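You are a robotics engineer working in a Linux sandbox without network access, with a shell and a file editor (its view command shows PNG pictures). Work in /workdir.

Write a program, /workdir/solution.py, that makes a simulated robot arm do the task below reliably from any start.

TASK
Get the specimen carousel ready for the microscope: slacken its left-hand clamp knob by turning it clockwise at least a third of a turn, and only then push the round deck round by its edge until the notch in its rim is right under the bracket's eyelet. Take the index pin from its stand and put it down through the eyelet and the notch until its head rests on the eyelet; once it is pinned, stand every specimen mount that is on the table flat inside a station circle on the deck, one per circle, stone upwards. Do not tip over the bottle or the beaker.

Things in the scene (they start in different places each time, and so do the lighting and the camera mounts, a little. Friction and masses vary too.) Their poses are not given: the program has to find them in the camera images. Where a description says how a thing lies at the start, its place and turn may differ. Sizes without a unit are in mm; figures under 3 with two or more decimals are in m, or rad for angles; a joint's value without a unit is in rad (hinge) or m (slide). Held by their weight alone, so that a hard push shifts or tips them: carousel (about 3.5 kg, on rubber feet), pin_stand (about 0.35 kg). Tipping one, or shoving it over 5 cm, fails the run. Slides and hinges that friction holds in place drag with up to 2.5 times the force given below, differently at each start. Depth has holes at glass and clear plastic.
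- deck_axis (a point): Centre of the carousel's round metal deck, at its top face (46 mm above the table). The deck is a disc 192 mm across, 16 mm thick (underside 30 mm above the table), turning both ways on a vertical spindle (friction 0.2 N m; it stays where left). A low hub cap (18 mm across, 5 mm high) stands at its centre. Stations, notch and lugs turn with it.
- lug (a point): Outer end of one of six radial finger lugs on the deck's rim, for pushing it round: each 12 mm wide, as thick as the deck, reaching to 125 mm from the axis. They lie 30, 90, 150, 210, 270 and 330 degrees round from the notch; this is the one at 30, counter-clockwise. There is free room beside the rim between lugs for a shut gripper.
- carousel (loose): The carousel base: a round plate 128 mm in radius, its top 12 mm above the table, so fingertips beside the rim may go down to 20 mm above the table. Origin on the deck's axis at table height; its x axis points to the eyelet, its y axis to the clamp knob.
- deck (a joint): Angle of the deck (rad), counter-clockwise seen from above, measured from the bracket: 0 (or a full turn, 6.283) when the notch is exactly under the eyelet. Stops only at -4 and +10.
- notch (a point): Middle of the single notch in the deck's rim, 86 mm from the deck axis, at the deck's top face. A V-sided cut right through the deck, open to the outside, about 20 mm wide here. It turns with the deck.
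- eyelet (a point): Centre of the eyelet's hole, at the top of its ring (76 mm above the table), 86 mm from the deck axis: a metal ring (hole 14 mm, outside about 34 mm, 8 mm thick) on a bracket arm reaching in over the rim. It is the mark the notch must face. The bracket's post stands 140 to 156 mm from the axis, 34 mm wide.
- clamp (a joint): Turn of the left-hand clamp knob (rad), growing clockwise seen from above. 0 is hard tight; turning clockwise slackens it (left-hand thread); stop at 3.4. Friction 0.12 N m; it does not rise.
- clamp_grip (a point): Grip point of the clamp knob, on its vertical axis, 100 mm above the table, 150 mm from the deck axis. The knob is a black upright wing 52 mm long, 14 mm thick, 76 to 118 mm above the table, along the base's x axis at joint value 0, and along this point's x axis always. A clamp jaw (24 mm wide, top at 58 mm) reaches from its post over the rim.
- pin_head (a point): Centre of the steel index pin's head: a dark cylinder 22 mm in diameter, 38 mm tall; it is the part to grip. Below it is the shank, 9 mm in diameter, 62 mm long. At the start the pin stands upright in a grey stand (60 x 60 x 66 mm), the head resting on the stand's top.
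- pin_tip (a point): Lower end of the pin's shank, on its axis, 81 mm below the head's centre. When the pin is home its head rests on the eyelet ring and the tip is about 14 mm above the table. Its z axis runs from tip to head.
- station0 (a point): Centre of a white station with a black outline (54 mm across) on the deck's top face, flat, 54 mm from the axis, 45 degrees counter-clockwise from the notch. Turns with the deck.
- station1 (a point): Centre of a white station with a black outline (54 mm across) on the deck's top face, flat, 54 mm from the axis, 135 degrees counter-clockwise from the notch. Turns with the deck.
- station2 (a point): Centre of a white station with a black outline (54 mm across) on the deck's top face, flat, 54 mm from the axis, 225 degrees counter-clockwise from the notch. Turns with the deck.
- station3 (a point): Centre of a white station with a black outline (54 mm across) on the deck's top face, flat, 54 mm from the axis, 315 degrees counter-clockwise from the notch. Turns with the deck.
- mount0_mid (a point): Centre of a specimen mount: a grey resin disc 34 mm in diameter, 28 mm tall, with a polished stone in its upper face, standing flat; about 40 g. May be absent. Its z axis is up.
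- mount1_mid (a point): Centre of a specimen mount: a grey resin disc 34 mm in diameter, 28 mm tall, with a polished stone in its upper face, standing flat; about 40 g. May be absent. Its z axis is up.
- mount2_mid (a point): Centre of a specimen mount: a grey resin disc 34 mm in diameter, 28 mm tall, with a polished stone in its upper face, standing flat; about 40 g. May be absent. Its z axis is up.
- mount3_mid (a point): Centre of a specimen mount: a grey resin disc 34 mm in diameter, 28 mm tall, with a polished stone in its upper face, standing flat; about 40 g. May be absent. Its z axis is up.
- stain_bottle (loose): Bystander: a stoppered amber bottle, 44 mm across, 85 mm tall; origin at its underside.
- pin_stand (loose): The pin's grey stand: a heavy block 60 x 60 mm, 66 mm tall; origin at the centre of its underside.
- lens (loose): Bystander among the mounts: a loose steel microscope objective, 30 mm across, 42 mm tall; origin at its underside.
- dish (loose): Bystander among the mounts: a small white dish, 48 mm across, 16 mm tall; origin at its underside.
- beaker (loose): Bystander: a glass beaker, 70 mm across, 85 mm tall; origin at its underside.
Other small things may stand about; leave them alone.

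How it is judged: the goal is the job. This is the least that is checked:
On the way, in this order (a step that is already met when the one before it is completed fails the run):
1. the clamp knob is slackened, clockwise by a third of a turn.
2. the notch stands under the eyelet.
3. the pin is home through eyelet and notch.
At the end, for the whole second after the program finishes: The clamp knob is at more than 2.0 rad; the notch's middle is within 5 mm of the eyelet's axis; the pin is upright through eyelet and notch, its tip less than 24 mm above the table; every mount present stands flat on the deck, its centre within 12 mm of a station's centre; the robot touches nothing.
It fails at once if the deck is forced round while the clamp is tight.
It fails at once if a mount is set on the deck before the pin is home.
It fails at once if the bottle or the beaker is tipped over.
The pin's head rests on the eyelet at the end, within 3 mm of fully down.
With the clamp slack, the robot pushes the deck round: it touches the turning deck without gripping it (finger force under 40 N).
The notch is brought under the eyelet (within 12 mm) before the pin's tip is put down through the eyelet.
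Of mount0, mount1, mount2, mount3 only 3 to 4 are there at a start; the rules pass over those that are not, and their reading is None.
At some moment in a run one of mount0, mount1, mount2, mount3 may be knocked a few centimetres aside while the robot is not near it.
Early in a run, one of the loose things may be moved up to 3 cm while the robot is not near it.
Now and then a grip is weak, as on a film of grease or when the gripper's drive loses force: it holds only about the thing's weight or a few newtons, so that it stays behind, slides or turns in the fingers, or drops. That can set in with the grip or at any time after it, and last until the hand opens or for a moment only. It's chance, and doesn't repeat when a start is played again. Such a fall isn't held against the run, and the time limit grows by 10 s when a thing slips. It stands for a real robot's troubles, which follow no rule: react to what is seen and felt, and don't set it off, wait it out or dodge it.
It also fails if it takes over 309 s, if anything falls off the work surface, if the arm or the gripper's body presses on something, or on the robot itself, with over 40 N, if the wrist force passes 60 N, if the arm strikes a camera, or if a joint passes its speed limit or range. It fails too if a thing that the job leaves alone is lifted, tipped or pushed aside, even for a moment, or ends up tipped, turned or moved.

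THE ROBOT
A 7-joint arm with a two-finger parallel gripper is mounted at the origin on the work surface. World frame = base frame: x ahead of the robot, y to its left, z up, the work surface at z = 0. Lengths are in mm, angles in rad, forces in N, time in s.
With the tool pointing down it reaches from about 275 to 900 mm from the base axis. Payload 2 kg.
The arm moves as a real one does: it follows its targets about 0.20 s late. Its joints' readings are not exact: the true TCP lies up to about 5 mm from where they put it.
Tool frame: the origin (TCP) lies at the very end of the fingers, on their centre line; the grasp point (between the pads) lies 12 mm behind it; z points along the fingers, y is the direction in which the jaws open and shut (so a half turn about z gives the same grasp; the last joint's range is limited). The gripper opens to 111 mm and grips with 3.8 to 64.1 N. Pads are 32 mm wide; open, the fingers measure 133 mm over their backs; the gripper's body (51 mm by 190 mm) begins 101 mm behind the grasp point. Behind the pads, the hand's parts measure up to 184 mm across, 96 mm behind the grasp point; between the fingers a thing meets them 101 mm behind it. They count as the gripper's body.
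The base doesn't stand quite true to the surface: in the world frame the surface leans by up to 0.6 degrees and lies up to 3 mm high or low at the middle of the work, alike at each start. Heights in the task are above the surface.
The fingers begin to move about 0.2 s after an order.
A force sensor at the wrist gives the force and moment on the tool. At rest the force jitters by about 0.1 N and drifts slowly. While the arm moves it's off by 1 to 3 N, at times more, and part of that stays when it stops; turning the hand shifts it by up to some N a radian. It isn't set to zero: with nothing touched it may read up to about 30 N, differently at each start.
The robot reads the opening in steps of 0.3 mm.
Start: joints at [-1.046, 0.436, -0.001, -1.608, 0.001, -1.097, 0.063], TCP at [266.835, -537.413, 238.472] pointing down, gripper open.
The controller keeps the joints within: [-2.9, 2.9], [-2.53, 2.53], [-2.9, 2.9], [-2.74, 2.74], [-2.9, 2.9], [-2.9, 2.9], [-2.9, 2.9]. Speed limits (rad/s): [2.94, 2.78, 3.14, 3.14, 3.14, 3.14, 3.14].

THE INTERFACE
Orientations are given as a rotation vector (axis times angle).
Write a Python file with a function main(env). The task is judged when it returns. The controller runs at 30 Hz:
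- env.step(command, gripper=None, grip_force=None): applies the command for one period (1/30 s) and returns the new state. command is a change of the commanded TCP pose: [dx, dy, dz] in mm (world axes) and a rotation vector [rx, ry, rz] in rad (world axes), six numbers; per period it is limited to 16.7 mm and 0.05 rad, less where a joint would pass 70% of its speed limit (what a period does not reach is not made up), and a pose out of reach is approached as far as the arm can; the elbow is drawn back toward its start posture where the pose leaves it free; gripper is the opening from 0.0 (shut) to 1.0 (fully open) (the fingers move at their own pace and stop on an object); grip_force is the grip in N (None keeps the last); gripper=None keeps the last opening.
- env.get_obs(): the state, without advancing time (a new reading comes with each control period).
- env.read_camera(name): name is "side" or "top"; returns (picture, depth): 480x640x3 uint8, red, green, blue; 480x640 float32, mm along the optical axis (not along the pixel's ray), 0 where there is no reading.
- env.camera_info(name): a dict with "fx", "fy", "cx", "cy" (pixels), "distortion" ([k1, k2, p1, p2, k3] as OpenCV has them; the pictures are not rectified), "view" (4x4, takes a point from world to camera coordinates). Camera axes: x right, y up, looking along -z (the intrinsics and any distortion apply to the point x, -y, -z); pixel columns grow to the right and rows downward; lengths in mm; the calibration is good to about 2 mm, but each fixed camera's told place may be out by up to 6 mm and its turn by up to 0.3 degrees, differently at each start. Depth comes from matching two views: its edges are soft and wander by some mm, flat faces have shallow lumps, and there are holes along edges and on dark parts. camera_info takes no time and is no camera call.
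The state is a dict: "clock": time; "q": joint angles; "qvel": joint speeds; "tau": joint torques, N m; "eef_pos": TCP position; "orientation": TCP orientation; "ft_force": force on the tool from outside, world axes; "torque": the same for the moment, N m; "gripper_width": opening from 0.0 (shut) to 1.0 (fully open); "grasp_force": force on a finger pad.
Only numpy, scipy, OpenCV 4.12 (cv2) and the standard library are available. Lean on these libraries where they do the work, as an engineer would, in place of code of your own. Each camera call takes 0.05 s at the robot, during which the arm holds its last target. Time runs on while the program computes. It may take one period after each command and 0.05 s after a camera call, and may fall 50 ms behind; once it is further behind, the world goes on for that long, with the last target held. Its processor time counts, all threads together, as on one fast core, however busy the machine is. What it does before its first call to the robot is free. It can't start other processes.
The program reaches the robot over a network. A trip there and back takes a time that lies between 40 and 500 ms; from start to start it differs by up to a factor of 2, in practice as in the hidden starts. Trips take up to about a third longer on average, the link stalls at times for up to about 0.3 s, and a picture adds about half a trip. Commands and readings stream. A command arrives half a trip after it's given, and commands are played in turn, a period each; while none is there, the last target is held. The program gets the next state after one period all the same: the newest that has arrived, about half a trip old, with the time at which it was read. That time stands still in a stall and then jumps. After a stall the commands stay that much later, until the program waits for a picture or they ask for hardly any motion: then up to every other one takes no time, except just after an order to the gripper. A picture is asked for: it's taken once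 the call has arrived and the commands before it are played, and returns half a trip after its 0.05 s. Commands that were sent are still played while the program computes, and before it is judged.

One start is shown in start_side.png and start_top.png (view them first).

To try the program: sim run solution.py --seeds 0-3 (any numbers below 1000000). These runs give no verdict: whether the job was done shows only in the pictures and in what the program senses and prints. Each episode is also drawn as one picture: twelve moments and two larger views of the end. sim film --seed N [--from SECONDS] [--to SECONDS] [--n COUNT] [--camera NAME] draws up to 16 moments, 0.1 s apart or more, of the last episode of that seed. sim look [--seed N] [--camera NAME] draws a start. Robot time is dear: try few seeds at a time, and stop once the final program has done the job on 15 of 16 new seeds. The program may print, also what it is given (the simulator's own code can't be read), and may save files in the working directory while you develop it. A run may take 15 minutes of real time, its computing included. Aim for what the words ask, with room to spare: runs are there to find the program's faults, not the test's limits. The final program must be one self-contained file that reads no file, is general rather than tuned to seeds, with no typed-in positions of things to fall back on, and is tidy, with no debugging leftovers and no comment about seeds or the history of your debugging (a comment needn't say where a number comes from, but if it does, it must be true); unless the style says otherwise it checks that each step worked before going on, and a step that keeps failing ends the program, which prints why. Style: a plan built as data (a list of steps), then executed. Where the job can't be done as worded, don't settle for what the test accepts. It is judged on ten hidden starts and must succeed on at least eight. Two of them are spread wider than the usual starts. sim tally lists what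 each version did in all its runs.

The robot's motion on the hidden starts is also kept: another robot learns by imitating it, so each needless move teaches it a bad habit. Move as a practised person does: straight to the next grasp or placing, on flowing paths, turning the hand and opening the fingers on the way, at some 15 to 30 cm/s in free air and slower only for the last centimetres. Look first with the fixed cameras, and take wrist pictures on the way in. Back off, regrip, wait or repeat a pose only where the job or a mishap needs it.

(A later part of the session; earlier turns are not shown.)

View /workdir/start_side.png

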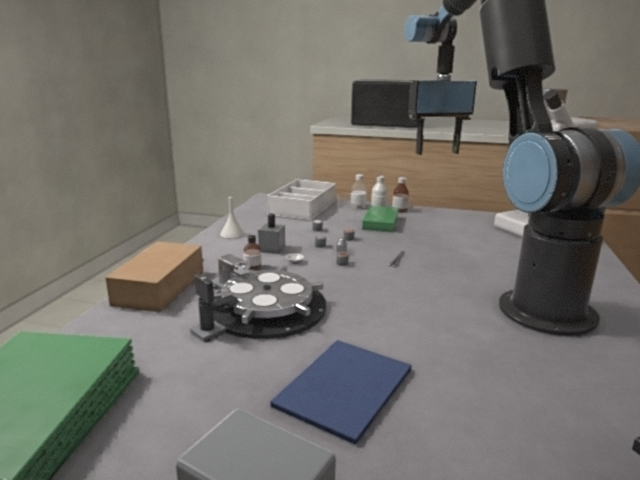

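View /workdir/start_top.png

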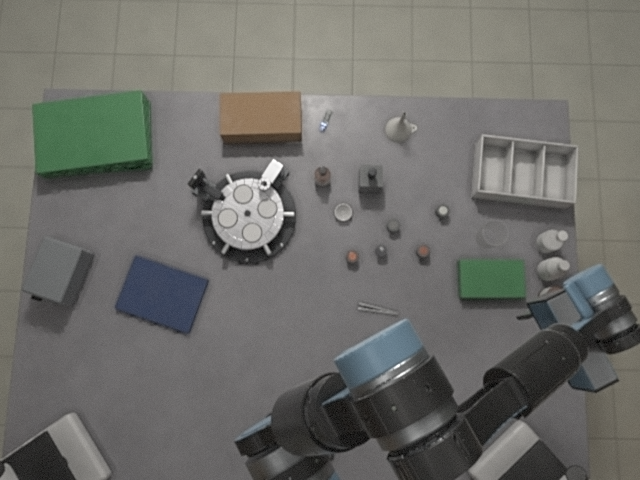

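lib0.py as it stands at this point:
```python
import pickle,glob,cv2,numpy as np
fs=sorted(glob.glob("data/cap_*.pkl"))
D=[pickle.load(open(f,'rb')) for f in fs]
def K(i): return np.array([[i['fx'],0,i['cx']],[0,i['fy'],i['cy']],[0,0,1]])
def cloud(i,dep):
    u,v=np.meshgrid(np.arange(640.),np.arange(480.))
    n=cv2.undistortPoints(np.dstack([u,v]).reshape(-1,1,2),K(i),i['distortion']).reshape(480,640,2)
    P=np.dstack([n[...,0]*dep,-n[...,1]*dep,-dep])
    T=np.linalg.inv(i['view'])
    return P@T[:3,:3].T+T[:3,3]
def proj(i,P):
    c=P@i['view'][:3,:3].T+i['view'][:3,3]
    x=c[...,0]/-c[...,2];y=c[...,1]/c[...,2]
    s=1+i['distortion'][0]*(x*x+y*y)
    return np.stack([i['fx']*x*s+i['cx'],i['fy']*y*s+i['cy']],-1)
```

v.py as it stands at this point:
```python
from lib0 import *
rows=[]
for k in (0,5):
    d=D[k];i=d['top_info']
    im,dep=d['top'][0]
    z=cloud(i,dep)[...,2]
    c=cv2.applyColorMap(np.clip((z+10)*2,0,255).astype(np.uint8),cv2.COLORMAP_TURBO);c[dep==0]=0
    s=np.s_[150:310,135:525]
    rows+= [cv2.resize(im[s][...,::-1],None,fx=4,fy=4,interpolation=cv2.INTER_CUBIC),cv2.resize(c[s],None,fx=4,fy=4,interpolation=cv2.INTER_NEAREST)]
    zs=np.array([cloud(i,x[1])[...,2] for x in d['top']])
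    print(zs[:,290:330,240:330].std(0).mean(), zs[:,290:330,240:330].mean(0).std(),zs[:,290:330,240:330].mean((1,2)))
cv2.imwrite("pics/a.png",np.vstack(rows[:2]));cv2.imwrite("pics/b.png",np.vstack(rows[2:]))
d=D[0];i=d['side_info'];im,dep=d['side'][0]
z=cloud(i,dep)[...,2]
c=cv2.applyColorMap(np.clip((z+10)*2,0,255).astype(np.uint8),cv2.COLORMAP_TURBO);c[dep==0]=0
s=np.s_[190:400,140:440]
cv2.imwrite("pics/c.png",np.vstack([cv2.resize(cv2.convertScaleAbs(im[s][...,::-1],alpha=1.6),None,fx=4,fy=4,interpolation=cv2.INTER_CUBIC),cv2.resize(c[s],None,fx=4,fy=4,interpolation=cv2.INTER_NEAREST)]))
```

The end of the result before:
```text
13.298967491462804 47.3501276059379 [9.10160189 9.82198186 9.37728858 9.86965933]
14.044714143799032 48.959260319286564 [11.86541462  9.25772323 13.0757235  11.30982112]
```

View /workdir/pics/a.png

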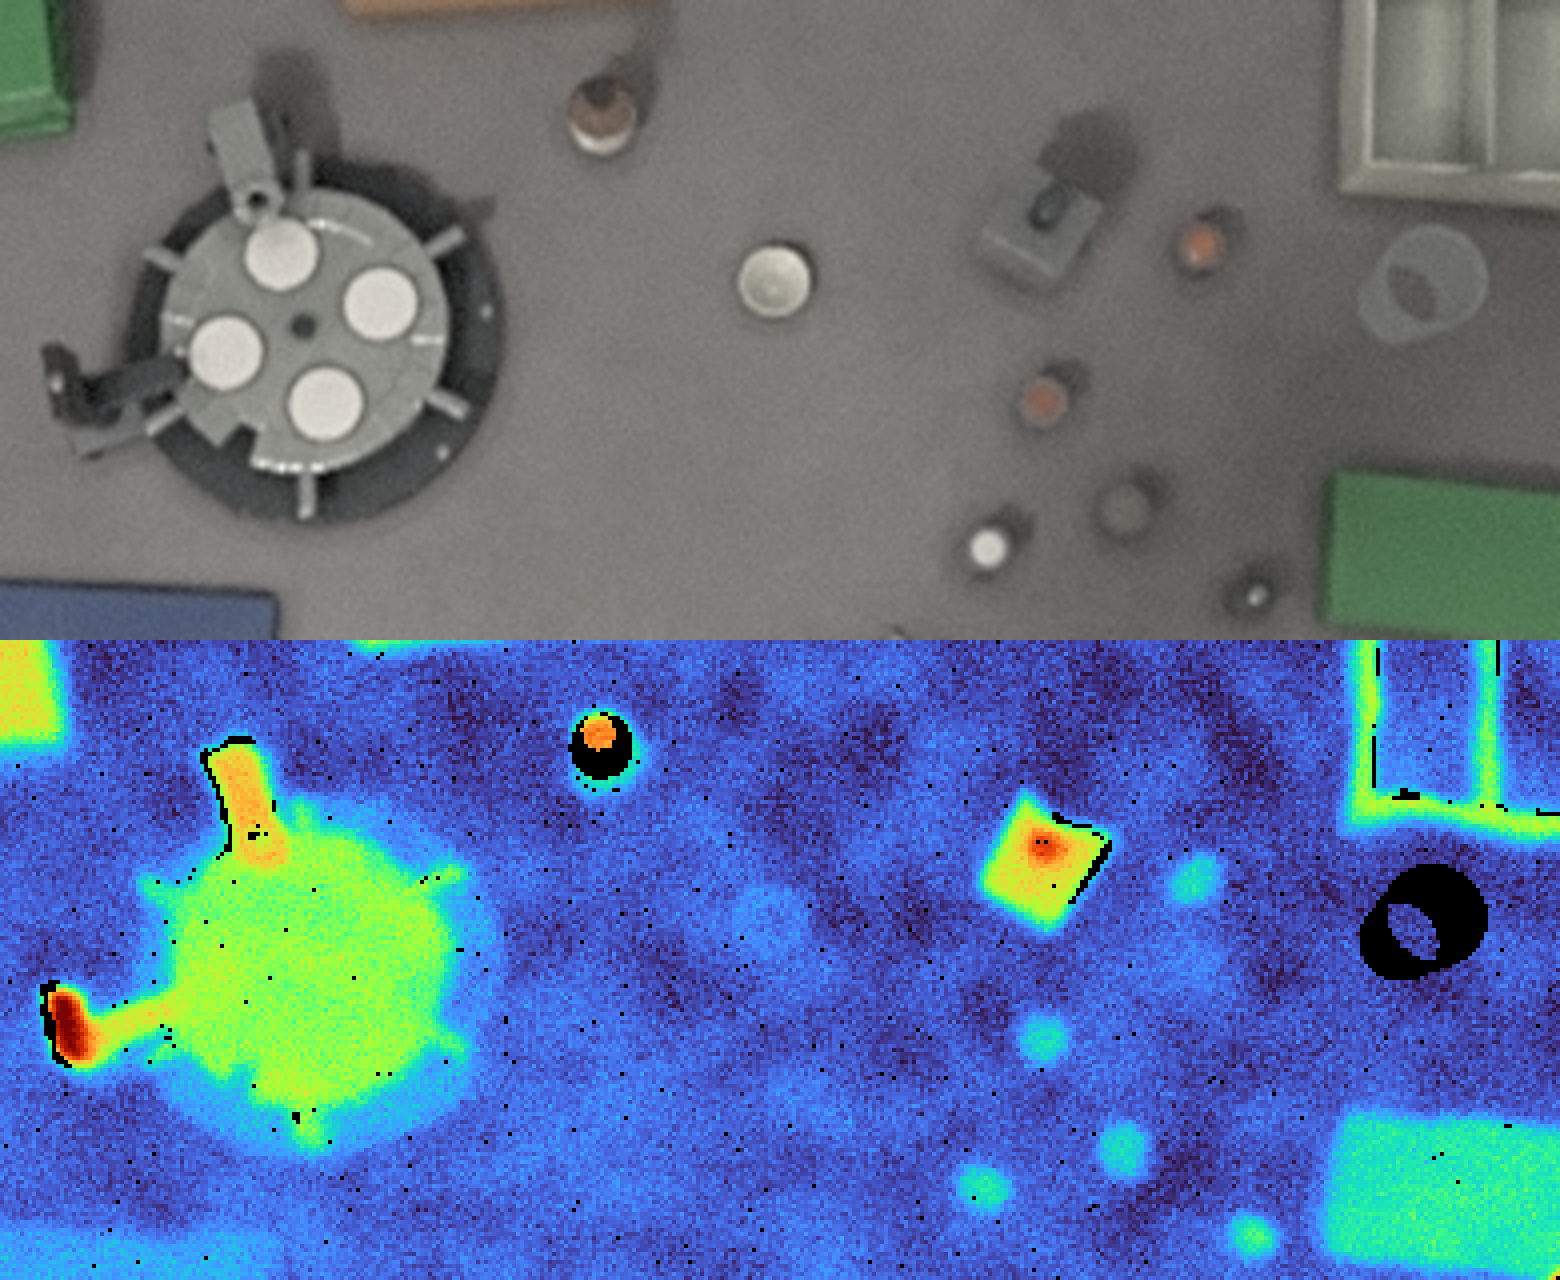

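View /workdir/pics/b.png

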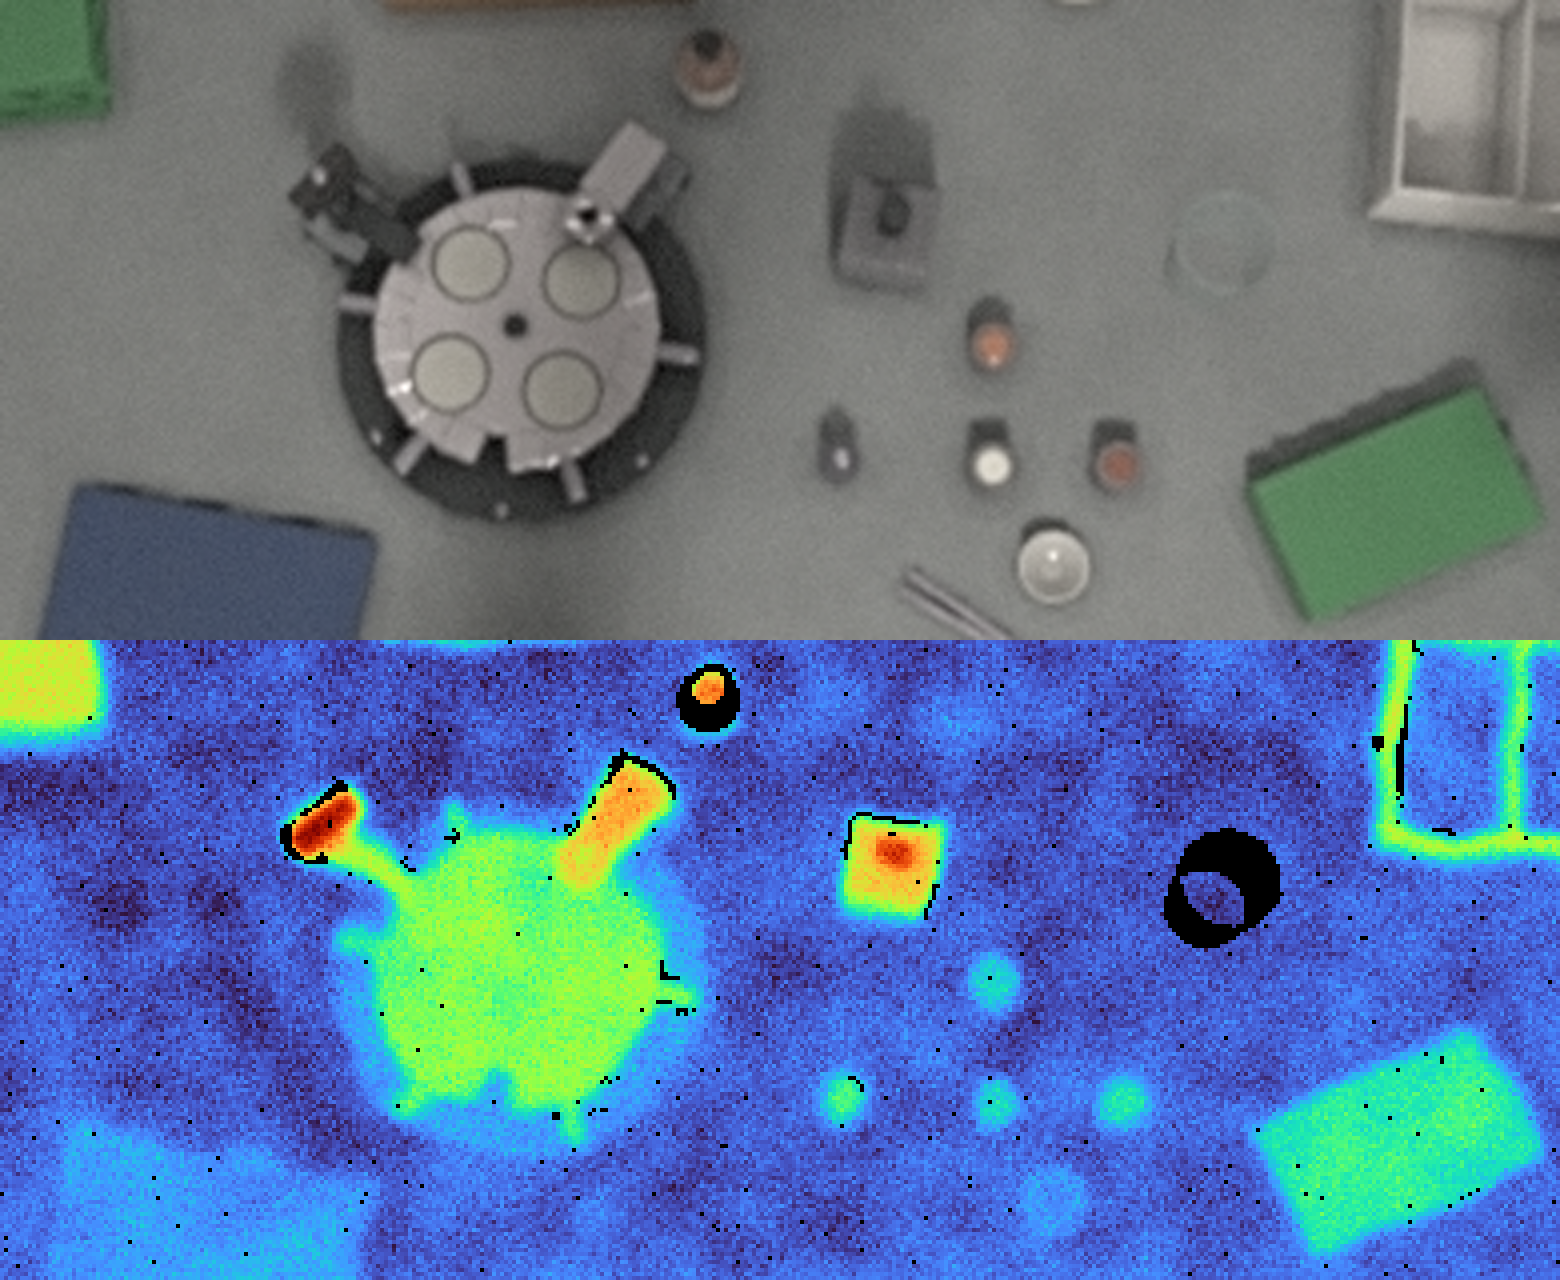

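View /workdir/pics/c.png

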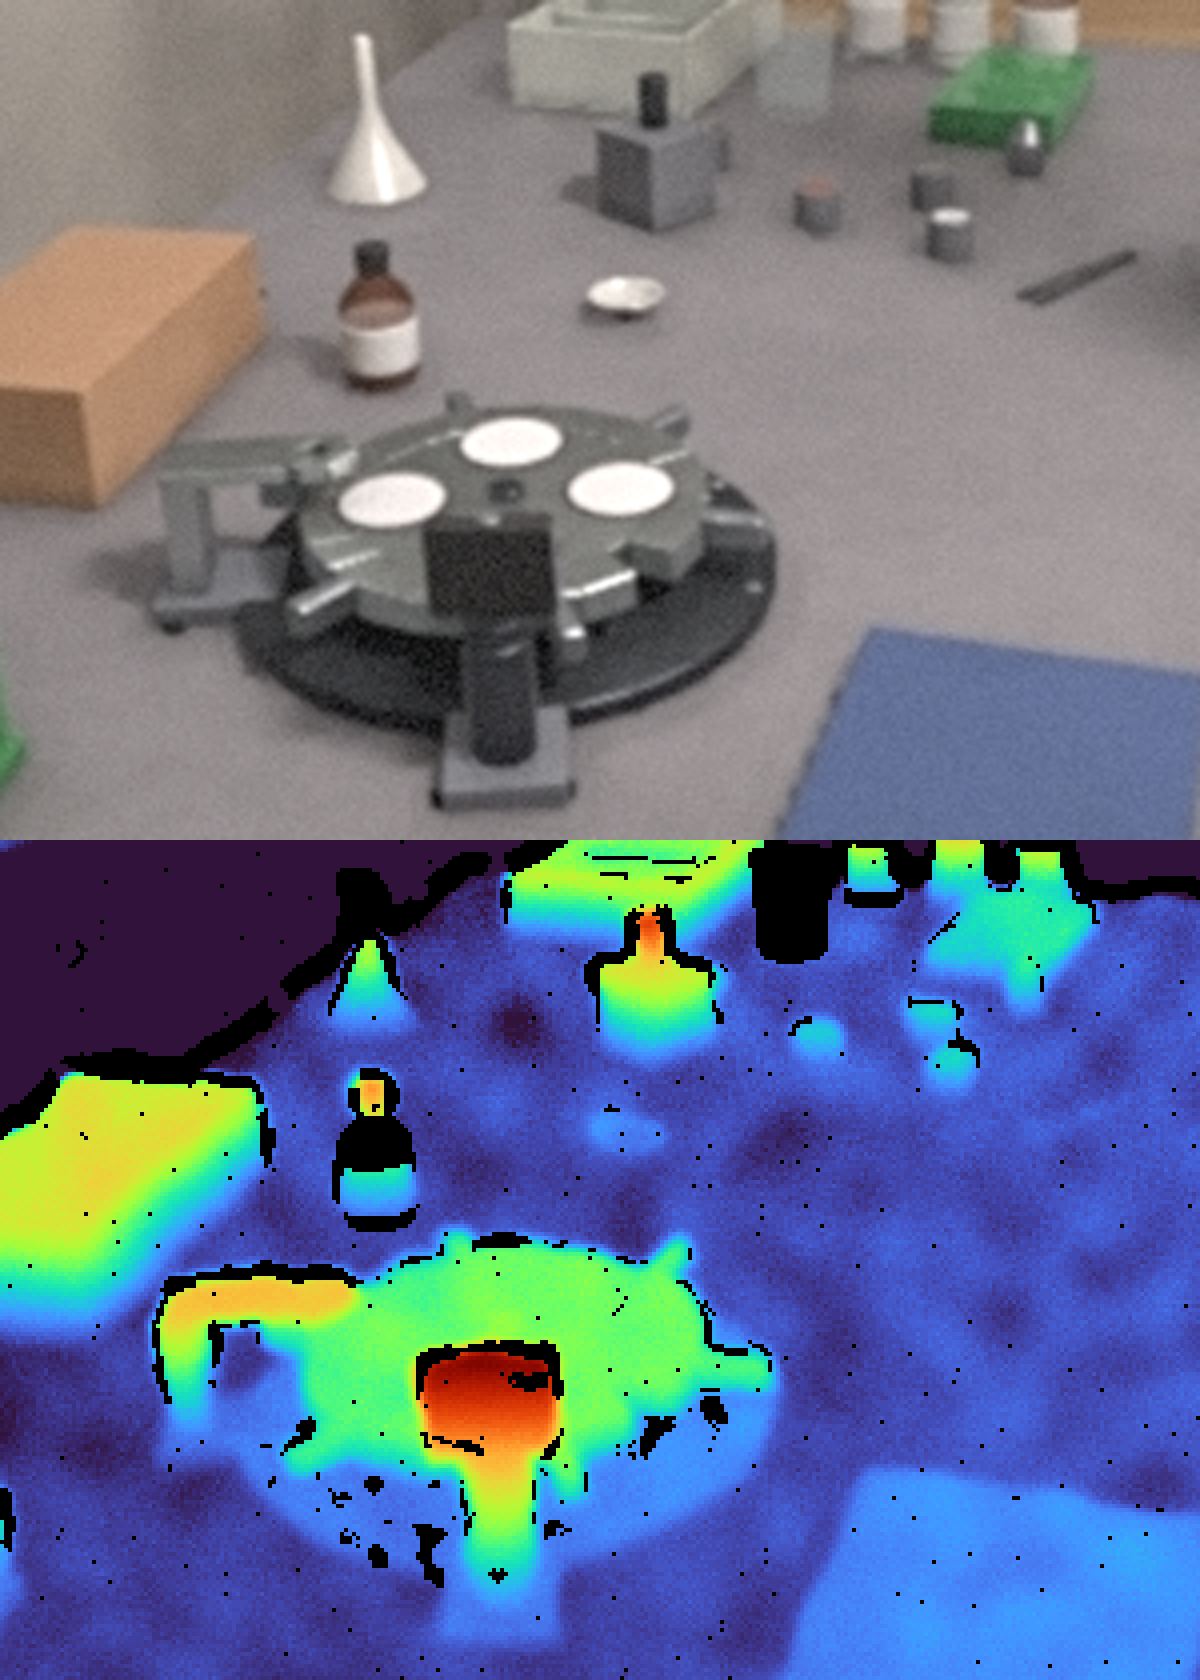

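```bash
cd /workdir; cat > v.py <<'E'
from lib0 import *
from scipy import ndimage as ni
out=[]
for k,d in enumerate(D):
  for n in ('top','side'):
    i=d[n+'_info']
    im,dep=d[n][0]
    P=cloud(i,dep)
    m=(dep>0)&(P[...,0]>250)&(P[...,0]<850)&(abs(P[...,1])<550)&(abs(P[...,2])<25)
    Q=P[m];w=np.ones(len(Q),bool)
    for t in (12,8,7,7):
        A=np.c_[Q[:,0]-550,Q[:,1],np.ones(len(Q))]
        c=np.linalg.lstsq(A[w],Q[w,2],rcond=None)[0];w=abs(A@c-Q[:,2])<t
    print(k,n,np.degrees(c[:2]).round(2),c[2].round(1),(A@c-Q[:,2])[w].std().round(1))
    if n=='top':
        h=P[...,2]-(c[0]*(P[...,0]-550)+c[1]*P[...,1]+c[2])
        mk=((h>32)&(h<85)&(dep>0)).astype(np.uint8)
        mk=cv2.morphologyEx(mk,cv2.MORPH_CLOSE,np.ones((3,3)))
        mk[:, 330:]=0;mk[:140]=0
        dt=cv2.distanceTransform(mk,cv2.DIST_L2,5);v,u=np.unravel_index(dt.argmax(),dt.shape)
        C=P[v,u];print(C)
        g=np.arange(-190,190,.75)
        X,Y=np.meshgrid(-g,-g,indexing='ij')
        uv=proj(i,np.dstack([X+C[0],Y+C[1],0*X+46+c[2]])).astype(np.float32)
        av=np.mean([x[0] for x in d[n]],0).astype(np.uint8)
        out.append(cv2.remap(av[...,::-1],uv[...,0],uv[...,1],cv2.INTER_CUBIC))
out.append(out[0]*0)
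cv2.imwrite("pics/a.png",np.vstack([np.hstack(out[i:i+3]) for i in (0,3,6)]))
E
python3 v.py; sim look --seed 0; sim look --seed 0 --camera top
```

View /workdir/pics/a.png

```text
0 top [-0.62  0.25] 3.2 3.5
[562.15603185 253.35836844  57.51284912]
0 side [-0.61 -0.1 ] -0.4 2.4
1 top [-0.61 -0.01] 1.4 3.4
[515.56493236 233.36792994  46.91950425]
1 side [-1.07  0.17] -4.8 2.6
2 top [-0.47 -0.25] 13.7 3.4
[591.50357358 171.71790473  61.41662123]
2 side [-0.39 -0.4 ] 5.9 2.2
3 top [-0.66 -0.05] 4.9 3.4
[522.86457285 134.68714103  56.49729813]
3 side [-0.61  0.09] 1.2 2.4
4 top [-0.37  0.  ] 9.5 3.4
[566.05720091 183.94727267  55.16454217]
4 side [-0.47  0.14] -2.2 2.4
5 top [-0.66 -0.1 ] 3.8 3.4
[562.30417499 119.72428866  49.98775819]
5 side [-0.64  0.03] -2.7 2.1
6 top [-0.43 -0.09] -2.2 3.4
[530.17667611 160.58910495  41.05968539]
6 side [-0.66 -0.01] 1.0 2.5
7 top [-0.5  -0.28] 1.7 3.4
[524.20766801 176.83669883  48.18321219]
7 side [-0.73  0.06] 6.5 2.9
picture: /workdir/pics/look_1.png
picture: /workdir/pics/look_2.png
```

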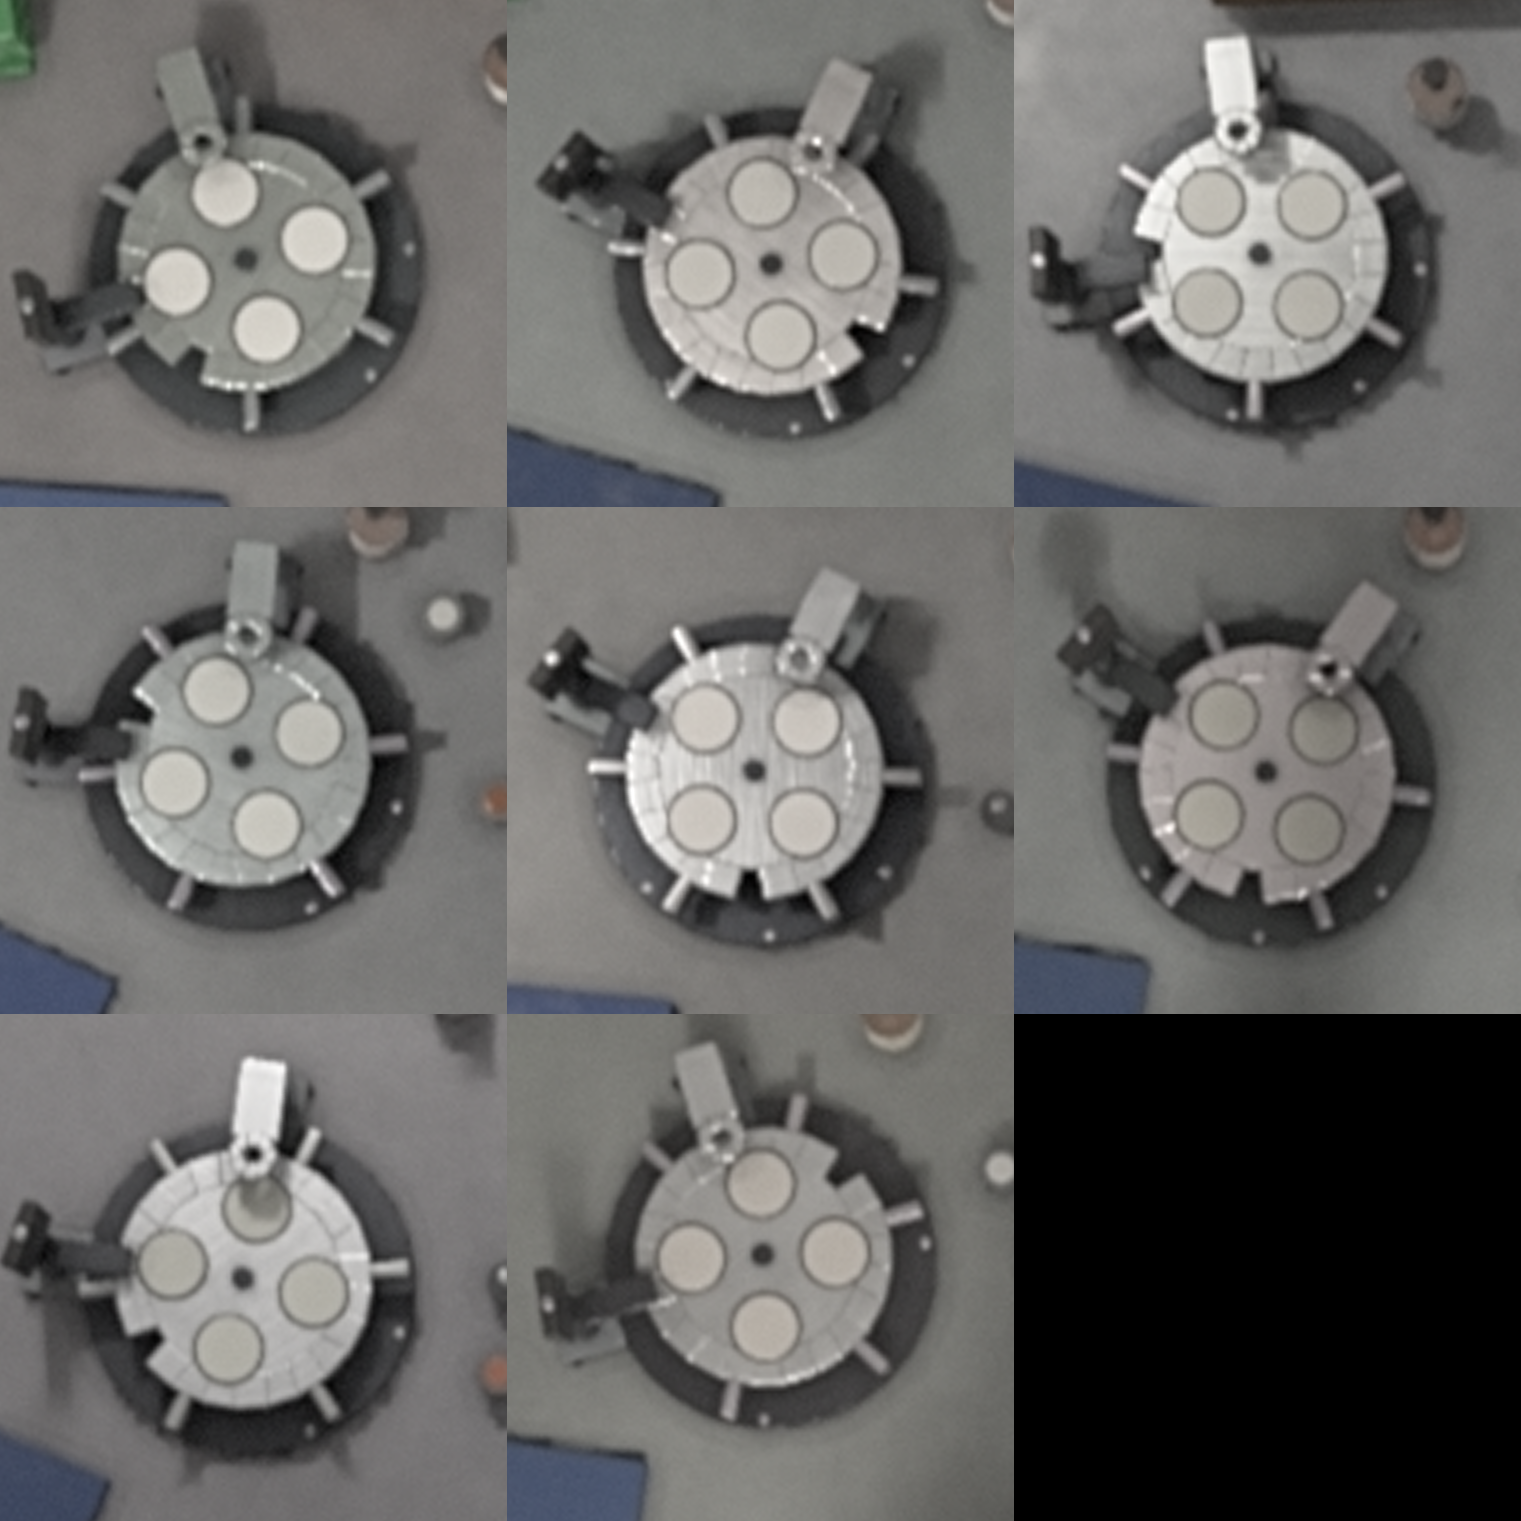

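View /workdir/pics/look_1.png

```bash
cd /workdir; cat > v.py <<'E'
from lib0 import *
out=[]
C=[(562,253),(515,233),(591,171),(522,134),(566,183),(562,119),(530,160),(524,176)]
for k,d in enumerate(D):
    i=d['side_info']
    u,v=proj(i,np.array([C[k][0]+20,C[k][1]+30,45.])).astype(int)
    av=np.mean([x[0] for x in d['side']],0)[v-50:v+60,u-80:u+70,::-1]
    av=np.clip(av/np.median(av)*125,0,255).astype(np.uint8)
    out.append(cv2.resize(av,None,fx=4,fy=4,interpolation=cv2.INTER_CUBIC))
out.append(out[0]*0)
cv2.imwrite("pics/a.png",np.vstack([np.hstack(out[i:i+3]) for i in (0,3,6)]))
E
python3 v.py
```

View /workdir/pics/a.png

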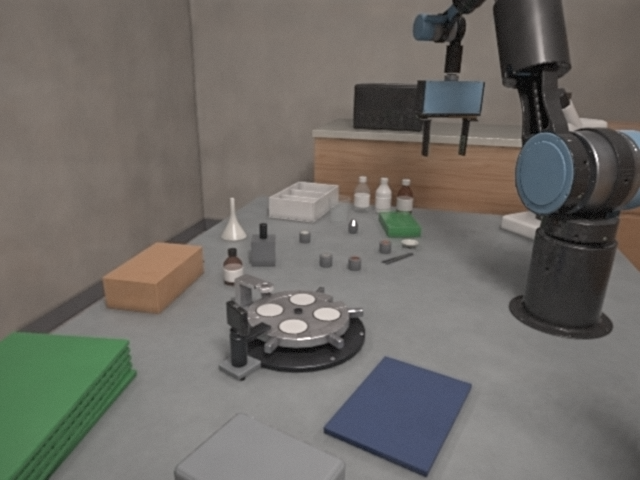

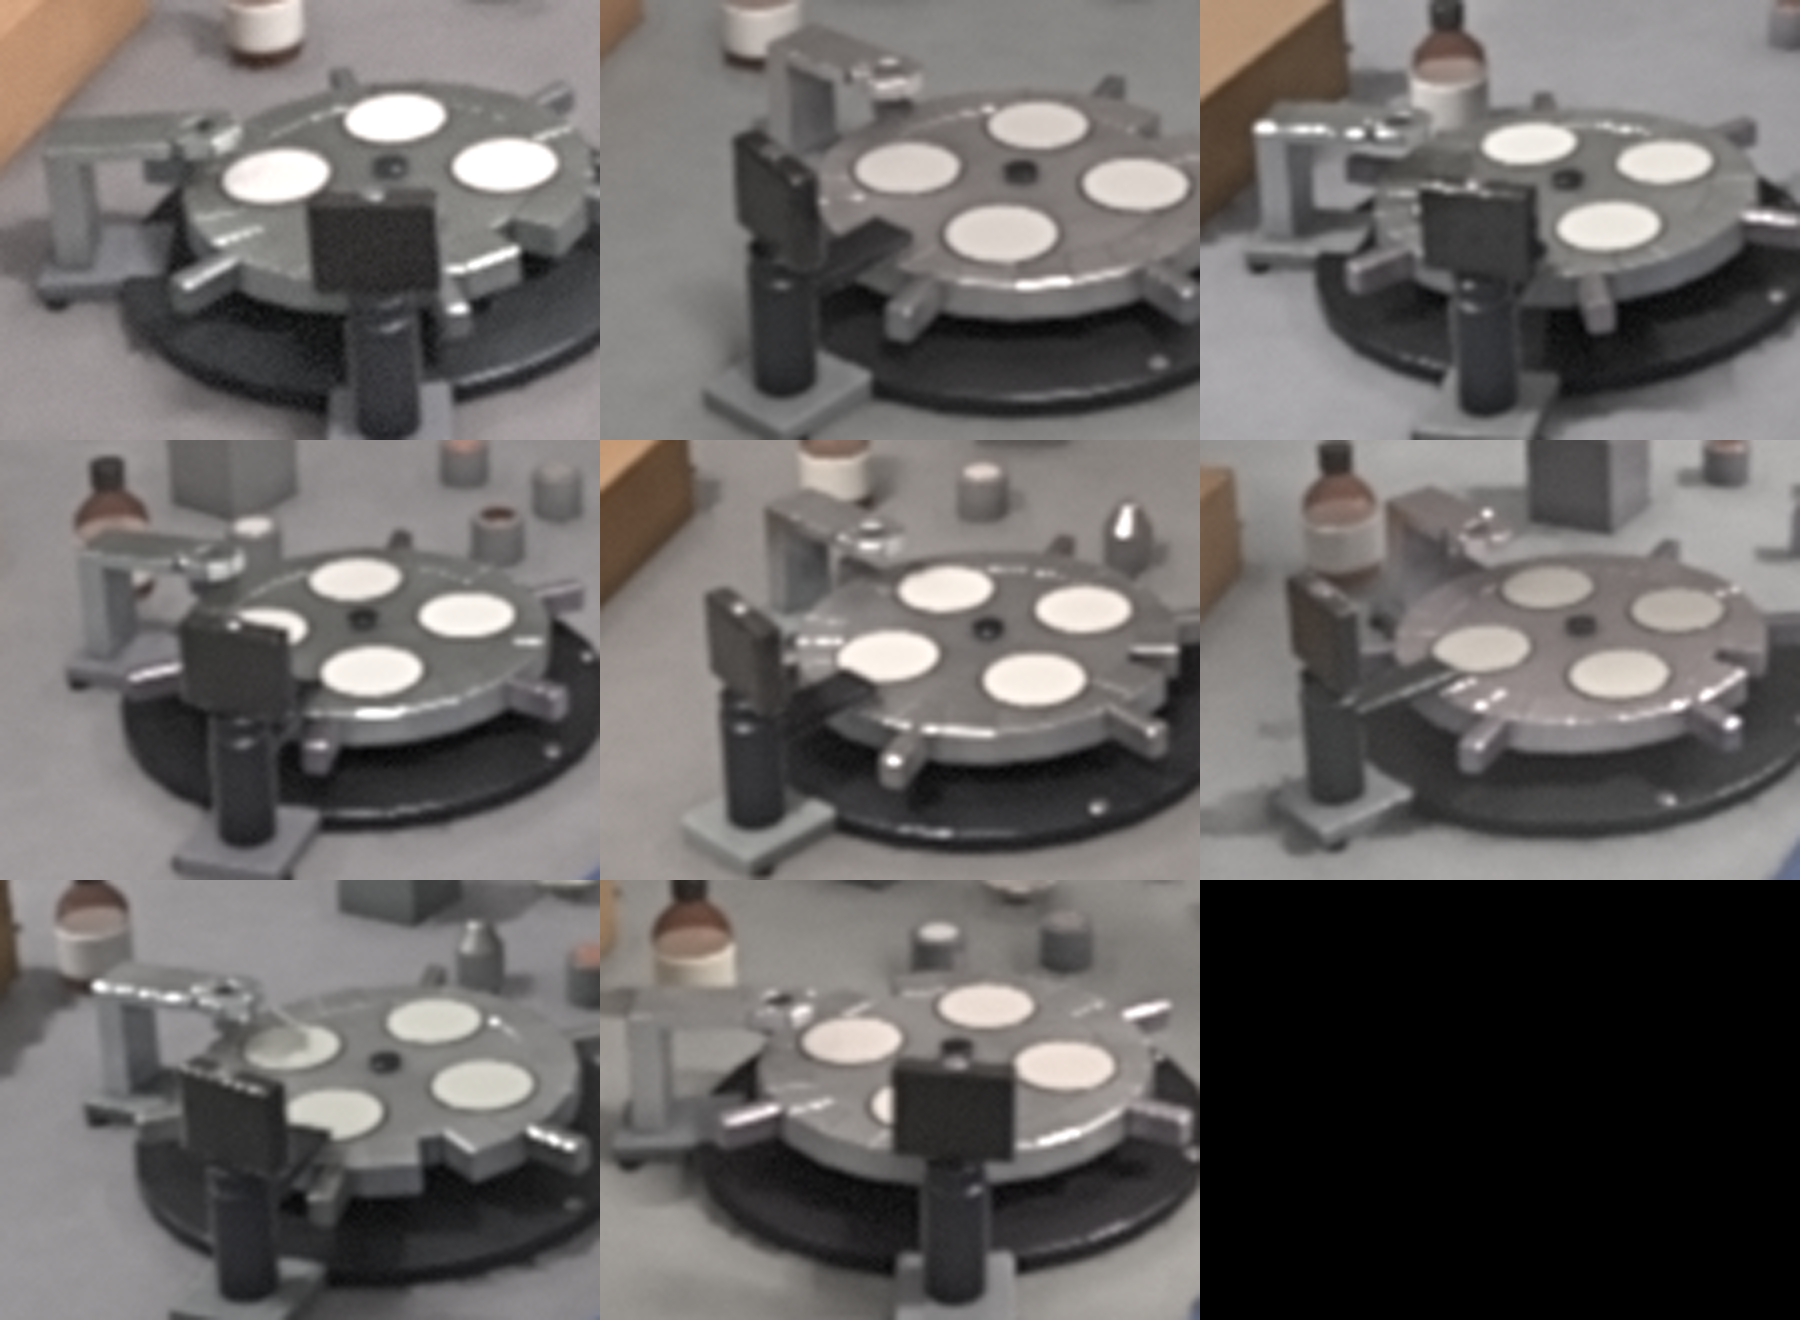

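```bash
cd /workdir; cat > vis.py <<'E'
import numpy as np, cv2
from scipy import ndimage
from scipy.spatial.transform import Rotation as Rot

DECK_R, DECK_Z = 96.0, 46.0
UP=np.array([0,0,1.])
def wrap(a, period=2*np.pi):
    return (a + period/2) % period - period/2
def polar(r, a, z=0.0):
    r, a, z = np.broadcast_arrays(r, a, z)
    return np.stack([r*np.cos(a), r*np.sin(a), z*1.0], -1)
def rot_z(a):
    c,s=np.cos(a),np.sin(a)
    return np.array([[c,-s,0],[s,c,0],[0,0,1.]])

class Camera:
    def __init__(self, info):
        self.f=np.array([info["fx"],info["fy"]]); self.c=np.array([info["cx"],info["cy"]])
        self.dist=np.asarray(info["distortion"],float)
        self.K=np.array([[self.f[0],0,self.c[0]],[0,self.f[1],self.c[1]],[0,0,1]])
        pose=np.linalg.inv(info["view"])
        self.R=pose[:3,:3]*[1,-1,-1]; self.pos=pose[:3,3].copy()
        grid=np.dstack(np.meshgrid(np.arange(640.),np.arange(480.))).reshape(-1,1,2)
        self.rays=np.dstack([cv2.undistortPoints(grid,self.K,self.dist).reshape(480,640,2),np.ones((480,640))]).astype(np.float32)
    def project(self,P):
        q=(P-self.pos)@self.R
        n=q[...,:2]/q[...,2:]
        r2=(n*n).sum(-1,keepdims=True)
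        return n*(1+r2*(self.dist[0]+r2*self.dist[1]))*self.f+self.c
    def range(self,P):
        return (P-self.pos)@self.R[:,2]
    def cloud(self,depth,step=1):
        return (self.rays[::step,::step]*depth[::step,::step,None])@self.R.T.astype(np.float32)+self.pos.astype(np.float32)
    def level(self,depth):
        P=self.cloud(depth,4)[depth[::4,::4]>0]
        P=P[(abs(P[:,2])<30)&(np.hypot(P[:,0],P[:,1])<950)&(P[:,0]>150)].astype(float)
        A=np.c_[P[:,:2],np.ones(len(P))]
        plane=np.array([0,0,np.median(P[:,2])])
        for band in (14,10,8,7,7,7):
            w=np.clip(1-((A@plane-P[:,2])/band)**2,0,1)
            plane=np.linalg.lstsq(A*w[:,None],P[:,2]*w,rcond=None)[0]
        turn=Rot.from_rotvec([-plane[1],plane[0],0]).as_matrix()
        self.R=turn@self.R
        self.pos=turn@(self.pos-[0,0,plane[2]])
        return plane

class View:
    def __init__(self,cam,rgb,depth):
        self.cam,self.rgb,self.depth=cam,rgb,depth
        self.grey=np.log(cv2.GaussianBlur(rgb.astype(np.float32).mean(2),(0,0),0.6)+20)
        self.xyz=cam.cloud(depth)
        self.height=np.where(depth>0,self.xyz[...,2],np.nan).astype(np.float32)
    def sample(self,img,uv,order=1):
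        return ndimage.map_coordinates(img,[uv[...,1],uv[...,0]],order=order,mode="nearest")
    def grey_at(self,P): return self.sample(self.grey,self.cam.project(P))
    def height_at(self,P): return self.sample(self.height,self.cam.project(P),0)
    def hidden(self,P,margin=30):
        d=self.sample(self.depth,self.cam.project(P),0)
        return (d>0)&(d<self.cam.range(P)-margin)

def circle(c,r,n):
    a=np.arange(n)*2*np.pi/n
    out=polar(1.,a)
    return c+r*out, np.cross(UP,out)
def segment(a,b,n):
    a,b=np.asarray(a,float),np.asarray(b,float)
    return a+(b-a)*((np.arange(n)+.5)/n)[:,None], np.tile((b-a)/np.linalg.norm(b-a),(n,1))
def join(parts):
    return np.vstack([p[0] for p in parts]),np.vstack([p[1] for p in parts])

def fit_edges(view,model,p0,sigma,reaches=(3,2,1.5),signed=True):
    """model(p)-> points,tangents; bright side on the left of tangent as seen by the camera."""
    p0=np.array(p0,float);p=p0.copy();sigma=np.array(sigma,float);cam=view.cam
    for reach in reaches:
        P,T=model(p); uv=cam.project(P)
        t=cam.project(P+T)-uv
        n=np.c_[t[:,1],-t[:,0]]/np.linalg.norm(t,axis=1)[:,None]
        s=np.arange(-reach-.5,reach+.51,.25)
        prof=view.sample(view.grey,uv[:,None]+n[:,None]*s[:,None])
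        g=prof[:,4:]-prof[:,:-4]; s=s[2:-2]
        if not signed: g=abs(g)
        g=ndimage.gaussian_filter1d(g,1.5,axis=1,mode="nearest")
        k=g.argmax(1);rows=np.arange(len(k));kk=np.clip(k,1,len(s)-2)
        a,b,c=g[rows,kk-1],g[rows,kk],g[rows,kk+1]
        d=s[kk]+.25*np.clip(.5*(a-c)/np.minimum(a-2*b+c,-1e-9),-1,1)
        w0=np.clip(b/0.06,0,1)**2*(k==kk)*~view.hidden(P)
        J=np.stack([((cam.project(model(p+e)[0])-uv)*n).sum(1)*100 for e in np.diag(sigma/100)],1)
        x=np.zeros(len(p))
        for sc in (1,.5,.3,.25):
            w=w0/(1+((d-J@x)/max(sc*reach,.35))**2)**2/0.5**2
            H=J.T@(J*w[:,None])+np.eye(len(p))
            x=np.linalg.solve(H,J.T@(w*d)+(p0-p)/sigma)
        p=p+x*sigma
    good=(w0>.3)&(abs(d-J@x)<.6)
    return p,good.mean(),np.sqrt(np.diag(np.linalg.inv(H)))*sigma

def stations(c,phi): return c+polar(54.,phi+np.radians([45,135,225,315]),DECK_Z)
def deck_model(p):
    c=np.array([p[0],p[1],0])
    return join([circle(s,p[3],28) for s in stations(c,p[2])])

def find_carousel(v):
    h=v.height
    m=((h>30)&(h<88)&(v.xyz[...,0]>200)).astype(np.float32)
    px=v.cam.f[0]/(v.cam.pos[2]-DECK_Z)
    r=int(125*px);yy,xx=np.mgrid[-r:r+1,-r:r+1];rr=np.hypot(xx,yy)/px
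    inner=(rr<90)*1.;outer=((rr>104)&(rr<125))*1.
    sc=cv2.filter2D(m,-1,(inner/inner.sum()-outer/outer.sum()).astype(np.float32))
    i,j=np.unravel_index(sc.argmax(),sc.shape)
    ray=v.cam.R@v.cam.rays[i,j]
    c=v.cam.pos+ray*(DECK_Z-v.cam.pos[2])/ray[2]
    p,q,_=fit_edges(v,lambda p:circle(np.array([p[0],p[1],DECK_Z]),DECK_R,90),c[:2],[10,10],(4,2.5))
    c=np.array([p[0],p[1],0])
    A=np.radians(np.arange(0,360,1.))
    def score(fn,pts):
        pts=np.asarray(pts,float)
        P=c+polar(np.hypot(pts[:,0],pts[:,1]),A[:,None]+np.arctan2(pts[:,1],pts[:,0]),pts[:,2])
        return fn(P)
    br=[(x,y,76) for x in range(80,151,10) for y in (-12,0,12)]
    kn=[(x,150+y,118) for x in (-15,-5,5,15) for y in (-3,3)]
    s=np.nan_to_num(np.clip(score(v.height_at,br),46,76),nan=60).mean(1)+.5*np.nan_to_num(np.clip(score(v.height_at,kn),46,110),nan=70).mean(1)
    theta=A[ndimage.gaussian_filter1d(s,3,mode='wrap').argmax()]
    ring=lambda r: np.vstack([circle(s,r,20)[0] for s in stations(np.zeros(3),0)])
    s=np.clip(score(v.grey_at,ring(21))-score(v.grey_at,ring(26.5)),-.15,.15).mean(1)
    phi=A[s.argmax()]
    p,q,sd=fit_edges(v,deck_model,[c[0],c[1],phi,24.5],[5,5,.1,2],(2,1.5,1.5))
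    c=np.array([p[0],p[1],0])
    A=p[2]+np.arange(4)*np.pi/2
    lugs=polar(np.array([106,112,118.])[:,None],np.radians(np.arange(30,360,60)),DECK_Z).reshape(-1,3)
    notch=[(x,y,DECK_Z) for x in (84,88,92) for y in (-5,0,5)]
    sl=score(v.grey_at,lugs).mean(1); sn=score(v.grey_at,notch).mean(1)
    hl=np.nanmean(np.clip(score(v.height_at,lugs),12,46),1);hn=np.nanmean(np.clip(score(v.height_at,notch),12,50),1)
    return c,wrap(theta),p,q,sd,(sl.round(2),hl.round(),sn.round(2),hn.round(),np.degrees(wrap(A-theta)).round())
E
cat > t1.py <<'E'
from lib0 import D
from vis import *
import time
np.set_printoptions(precision=2,suppress=True,linewidth=200)
tops=[];R=[]
for k,d in enumerate(D):
    ct,cs=Camera(d['top_info']),Camera(d['side_info'])
    pt=ct.level(d['top'][0][1]);ps=cs.level(d['side'][0][1])
    print(k,np.degrees(pt[:2]),pt@[550,150,1],np.degrees(ps[:2]),ps@[550,150,1])
    for f in range(2):
        t=time.process_time()
        v=View(ct,*d['top'][f]);s=View(cs,*d['side'][f])
        c,th,p,q,sd,x=find_carousel(v)
        p2,q2,sd2=fit_edges(s,deck_model,p,[10,10,.05,2],(7,4,2,1.5))
        print('  ',c[:2],np.degrees(th).round(),np.degrees(p[2]).round(2),p[3:],round(q,2),'| side',p2[:2]-p[:2],np.degrees(p2[2]-p[2]).round(2),p2[3:],round(q2,2),round(time.process_time()-t,3))
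    print('    ',*x)
    a,b=View(ct,*d['top'][0]).height[280:340,200:420],View(ct,*d['top'][1]).height[280:340,200:420]
    print('   lumps',np.nanstd(ndimage.uniform_filter(np.nan_to_num(a-b),7)))
    R.append((c,th,p,p2))
import pickle;pickle.dump(R,open('data/R.pkl','wb'))
E
python3 t1.py
```

```text
0 [-0.59  0.18] 3.4632988049533164 [-0.51 -0.11] -1.1277824875979228
   [556.32 259.44] 19.0 61.9 [24.11] 0.98 | side [  5.78 -14.07] 0.02 [25.27] 0.75 0.106
   [556.31 259.42] 20.0 61.93 [24.12] 0.98 | side [  5.75 -14.1 ] 0.02 [25.32] 0.75 0.089
     [4.4  5.02 4.4  5.02] [15. 35. 15. 35.] [5.02 4.31 5.09 5.05] [42. 21. 41. 45.] [  42.  132. -138.  -48.]
   lumps 2.3860304
1 [-0.57 -0.03] 1.226406806378292 [-0.75  0.06] -4.8182147575965
   [506.79 225.29] -25.0 142.38 [23.06] 1.0 | side [-5.35 -5.97] 0.1 [24.7] 0.99 0.088
   [506.79 225.28] -25.0 52.38 [23.06] 1.0 | side [-5.35 -5.97] 0.09 [24.72] 0.99 0.086
     [5.04 4.3  5.04 4.3 ] [34. 15. 34. 15.] [5.09 5.37 3.79 4.95] [40. 43. 13. 47.] [  77.  167. -103.  -13.]
   lumps 2.4063838
2 [-0.51 -0.29] 12.73651788924856 [-0.43 -0.42] 4.693707912364915
   [591.24 177.87] 8.0 88.01 [21.95] 0.97 | side [2.53 3.84] 0.05 [25.04] 0.76 0.086
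   [591.17 177.86] 7.0 88.01 [21.93] 0.98 | side [2.62 3.86] 0.03 [25.03] 0.77 0.085
     [5.13 4.51 5.13 4.51] [37. 17. 37. 17.] [4.62 5.28 5.28 4.92] [31. 46. 47. 49.] [ 81. 171. -99.  -9.]
   lumps 2.1647284
3 [-0.56 -0.1 ] 4.274522082632483 [-0.38  0.05] 0.944493958620332
   [524.69 143.71] -5.0 65.43 [23.33] 0.99 | side [ 1.91 -2.31] 0.27 [25.47] 0.84 0.093
   [524.69 143.69] -5.0 65.45 [23.32] 0.99 | side [ 1.92 -2.29] 0.25 [25.47] 0.85 0.094
     [5.03 4.38 5.03 4.38] [35. 18. 35. 18.] [4.01 5.28 5.17 4.91] [24. 42. 48. 46.] [  70.  160. -110.  -20.]
   lumps 2.1823893
4 [-0.24 -0.05] 9.080626403471758 [-0.24  0.1 ] -2.3583786839153755
   [558.28 188.8 ] -26.0 178.01 [22.75] 1.0 | side [ 1.85 -0.65] 0.13 [25.22] 0.99 0.09
   [558.25 188.81] -27.0 177.98 [22.76] 0.99 | side [ 1.91 -0.69] 0.16 [25.21] 0.99 0.082
     [5.18 4.42 5.18 4.42] [37. 19. 37. 19.] [3.8  5.18 5.2  5.51] [15. 40. 42. 46.] [-155.  -65.   25.  115.]
   lumps 2.3110425
5 [-0.59 -0.13] 3.2737645891536733 [-0.65  0.05] -2.8664278696304373
   [552.97 120.7 ] -33.0 171.62 [22.48] 0.99 | side [6.18 0.3 ] 0.34 [24.24] 0.98 0.09
   [552.96 120.68] -34.0 81.61 [22.49] 0.99 | side [6.19 0.31] 0.36 [24.27] 0.98 0.084
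     [4.28 4.93 4.28 4.93] [18. 35. 18. 35.] [5.22 4.05 4.98 5.04] [40. 17. 46. 38.] [ 116. -154.  -64.   26.]
   lumps 2.3495972
6 [-0.33 -0.11] -2.8895152579448817 [-0.45 -0.07] 0.4541460619479194
   [521.91 168.84] -7.0 33.65 [22.42] 0.91 | side [ 4.12 -2.26] 0.13 [24.53] 0.88 0.098
   [521.91 168.83] -6.0 303.61 [22.38] 0.92 | side [ 4.09 -2.22] 0.19 [24.51] 0.88 0.102
     [5.14 4.48 5.14 4.48] [37. 15. 37. 15.] [5.38 5.39 3.91 5.25] [46. 43. 20. 44.] [ -50.   40.  130. -140.]
   lumps 2.0548127
7 [-0.41 -0.33] 0.6244207287388486 [-0.23 -0.1 ] 5.977903548385367
   [533.04 175.03] 18.0 47.15 [23.32] 1.0 | side [0.84 6.51] -0.29 [24.37] 0.77 0.091
   [533.04 175.01] 17.0 137.17 [23.31] 1.0 | side [0.86 6.55] -0.33 [24.36] 0.79 0.09
     [4.96 4.51 4.96 4.51] [38. 19. 38. 19.] [5.1  5.15 4.23 5.12] [35. 48. 16. 42.] [ 120. -150.  -60.   30.]
   lumps 2.2136378
```

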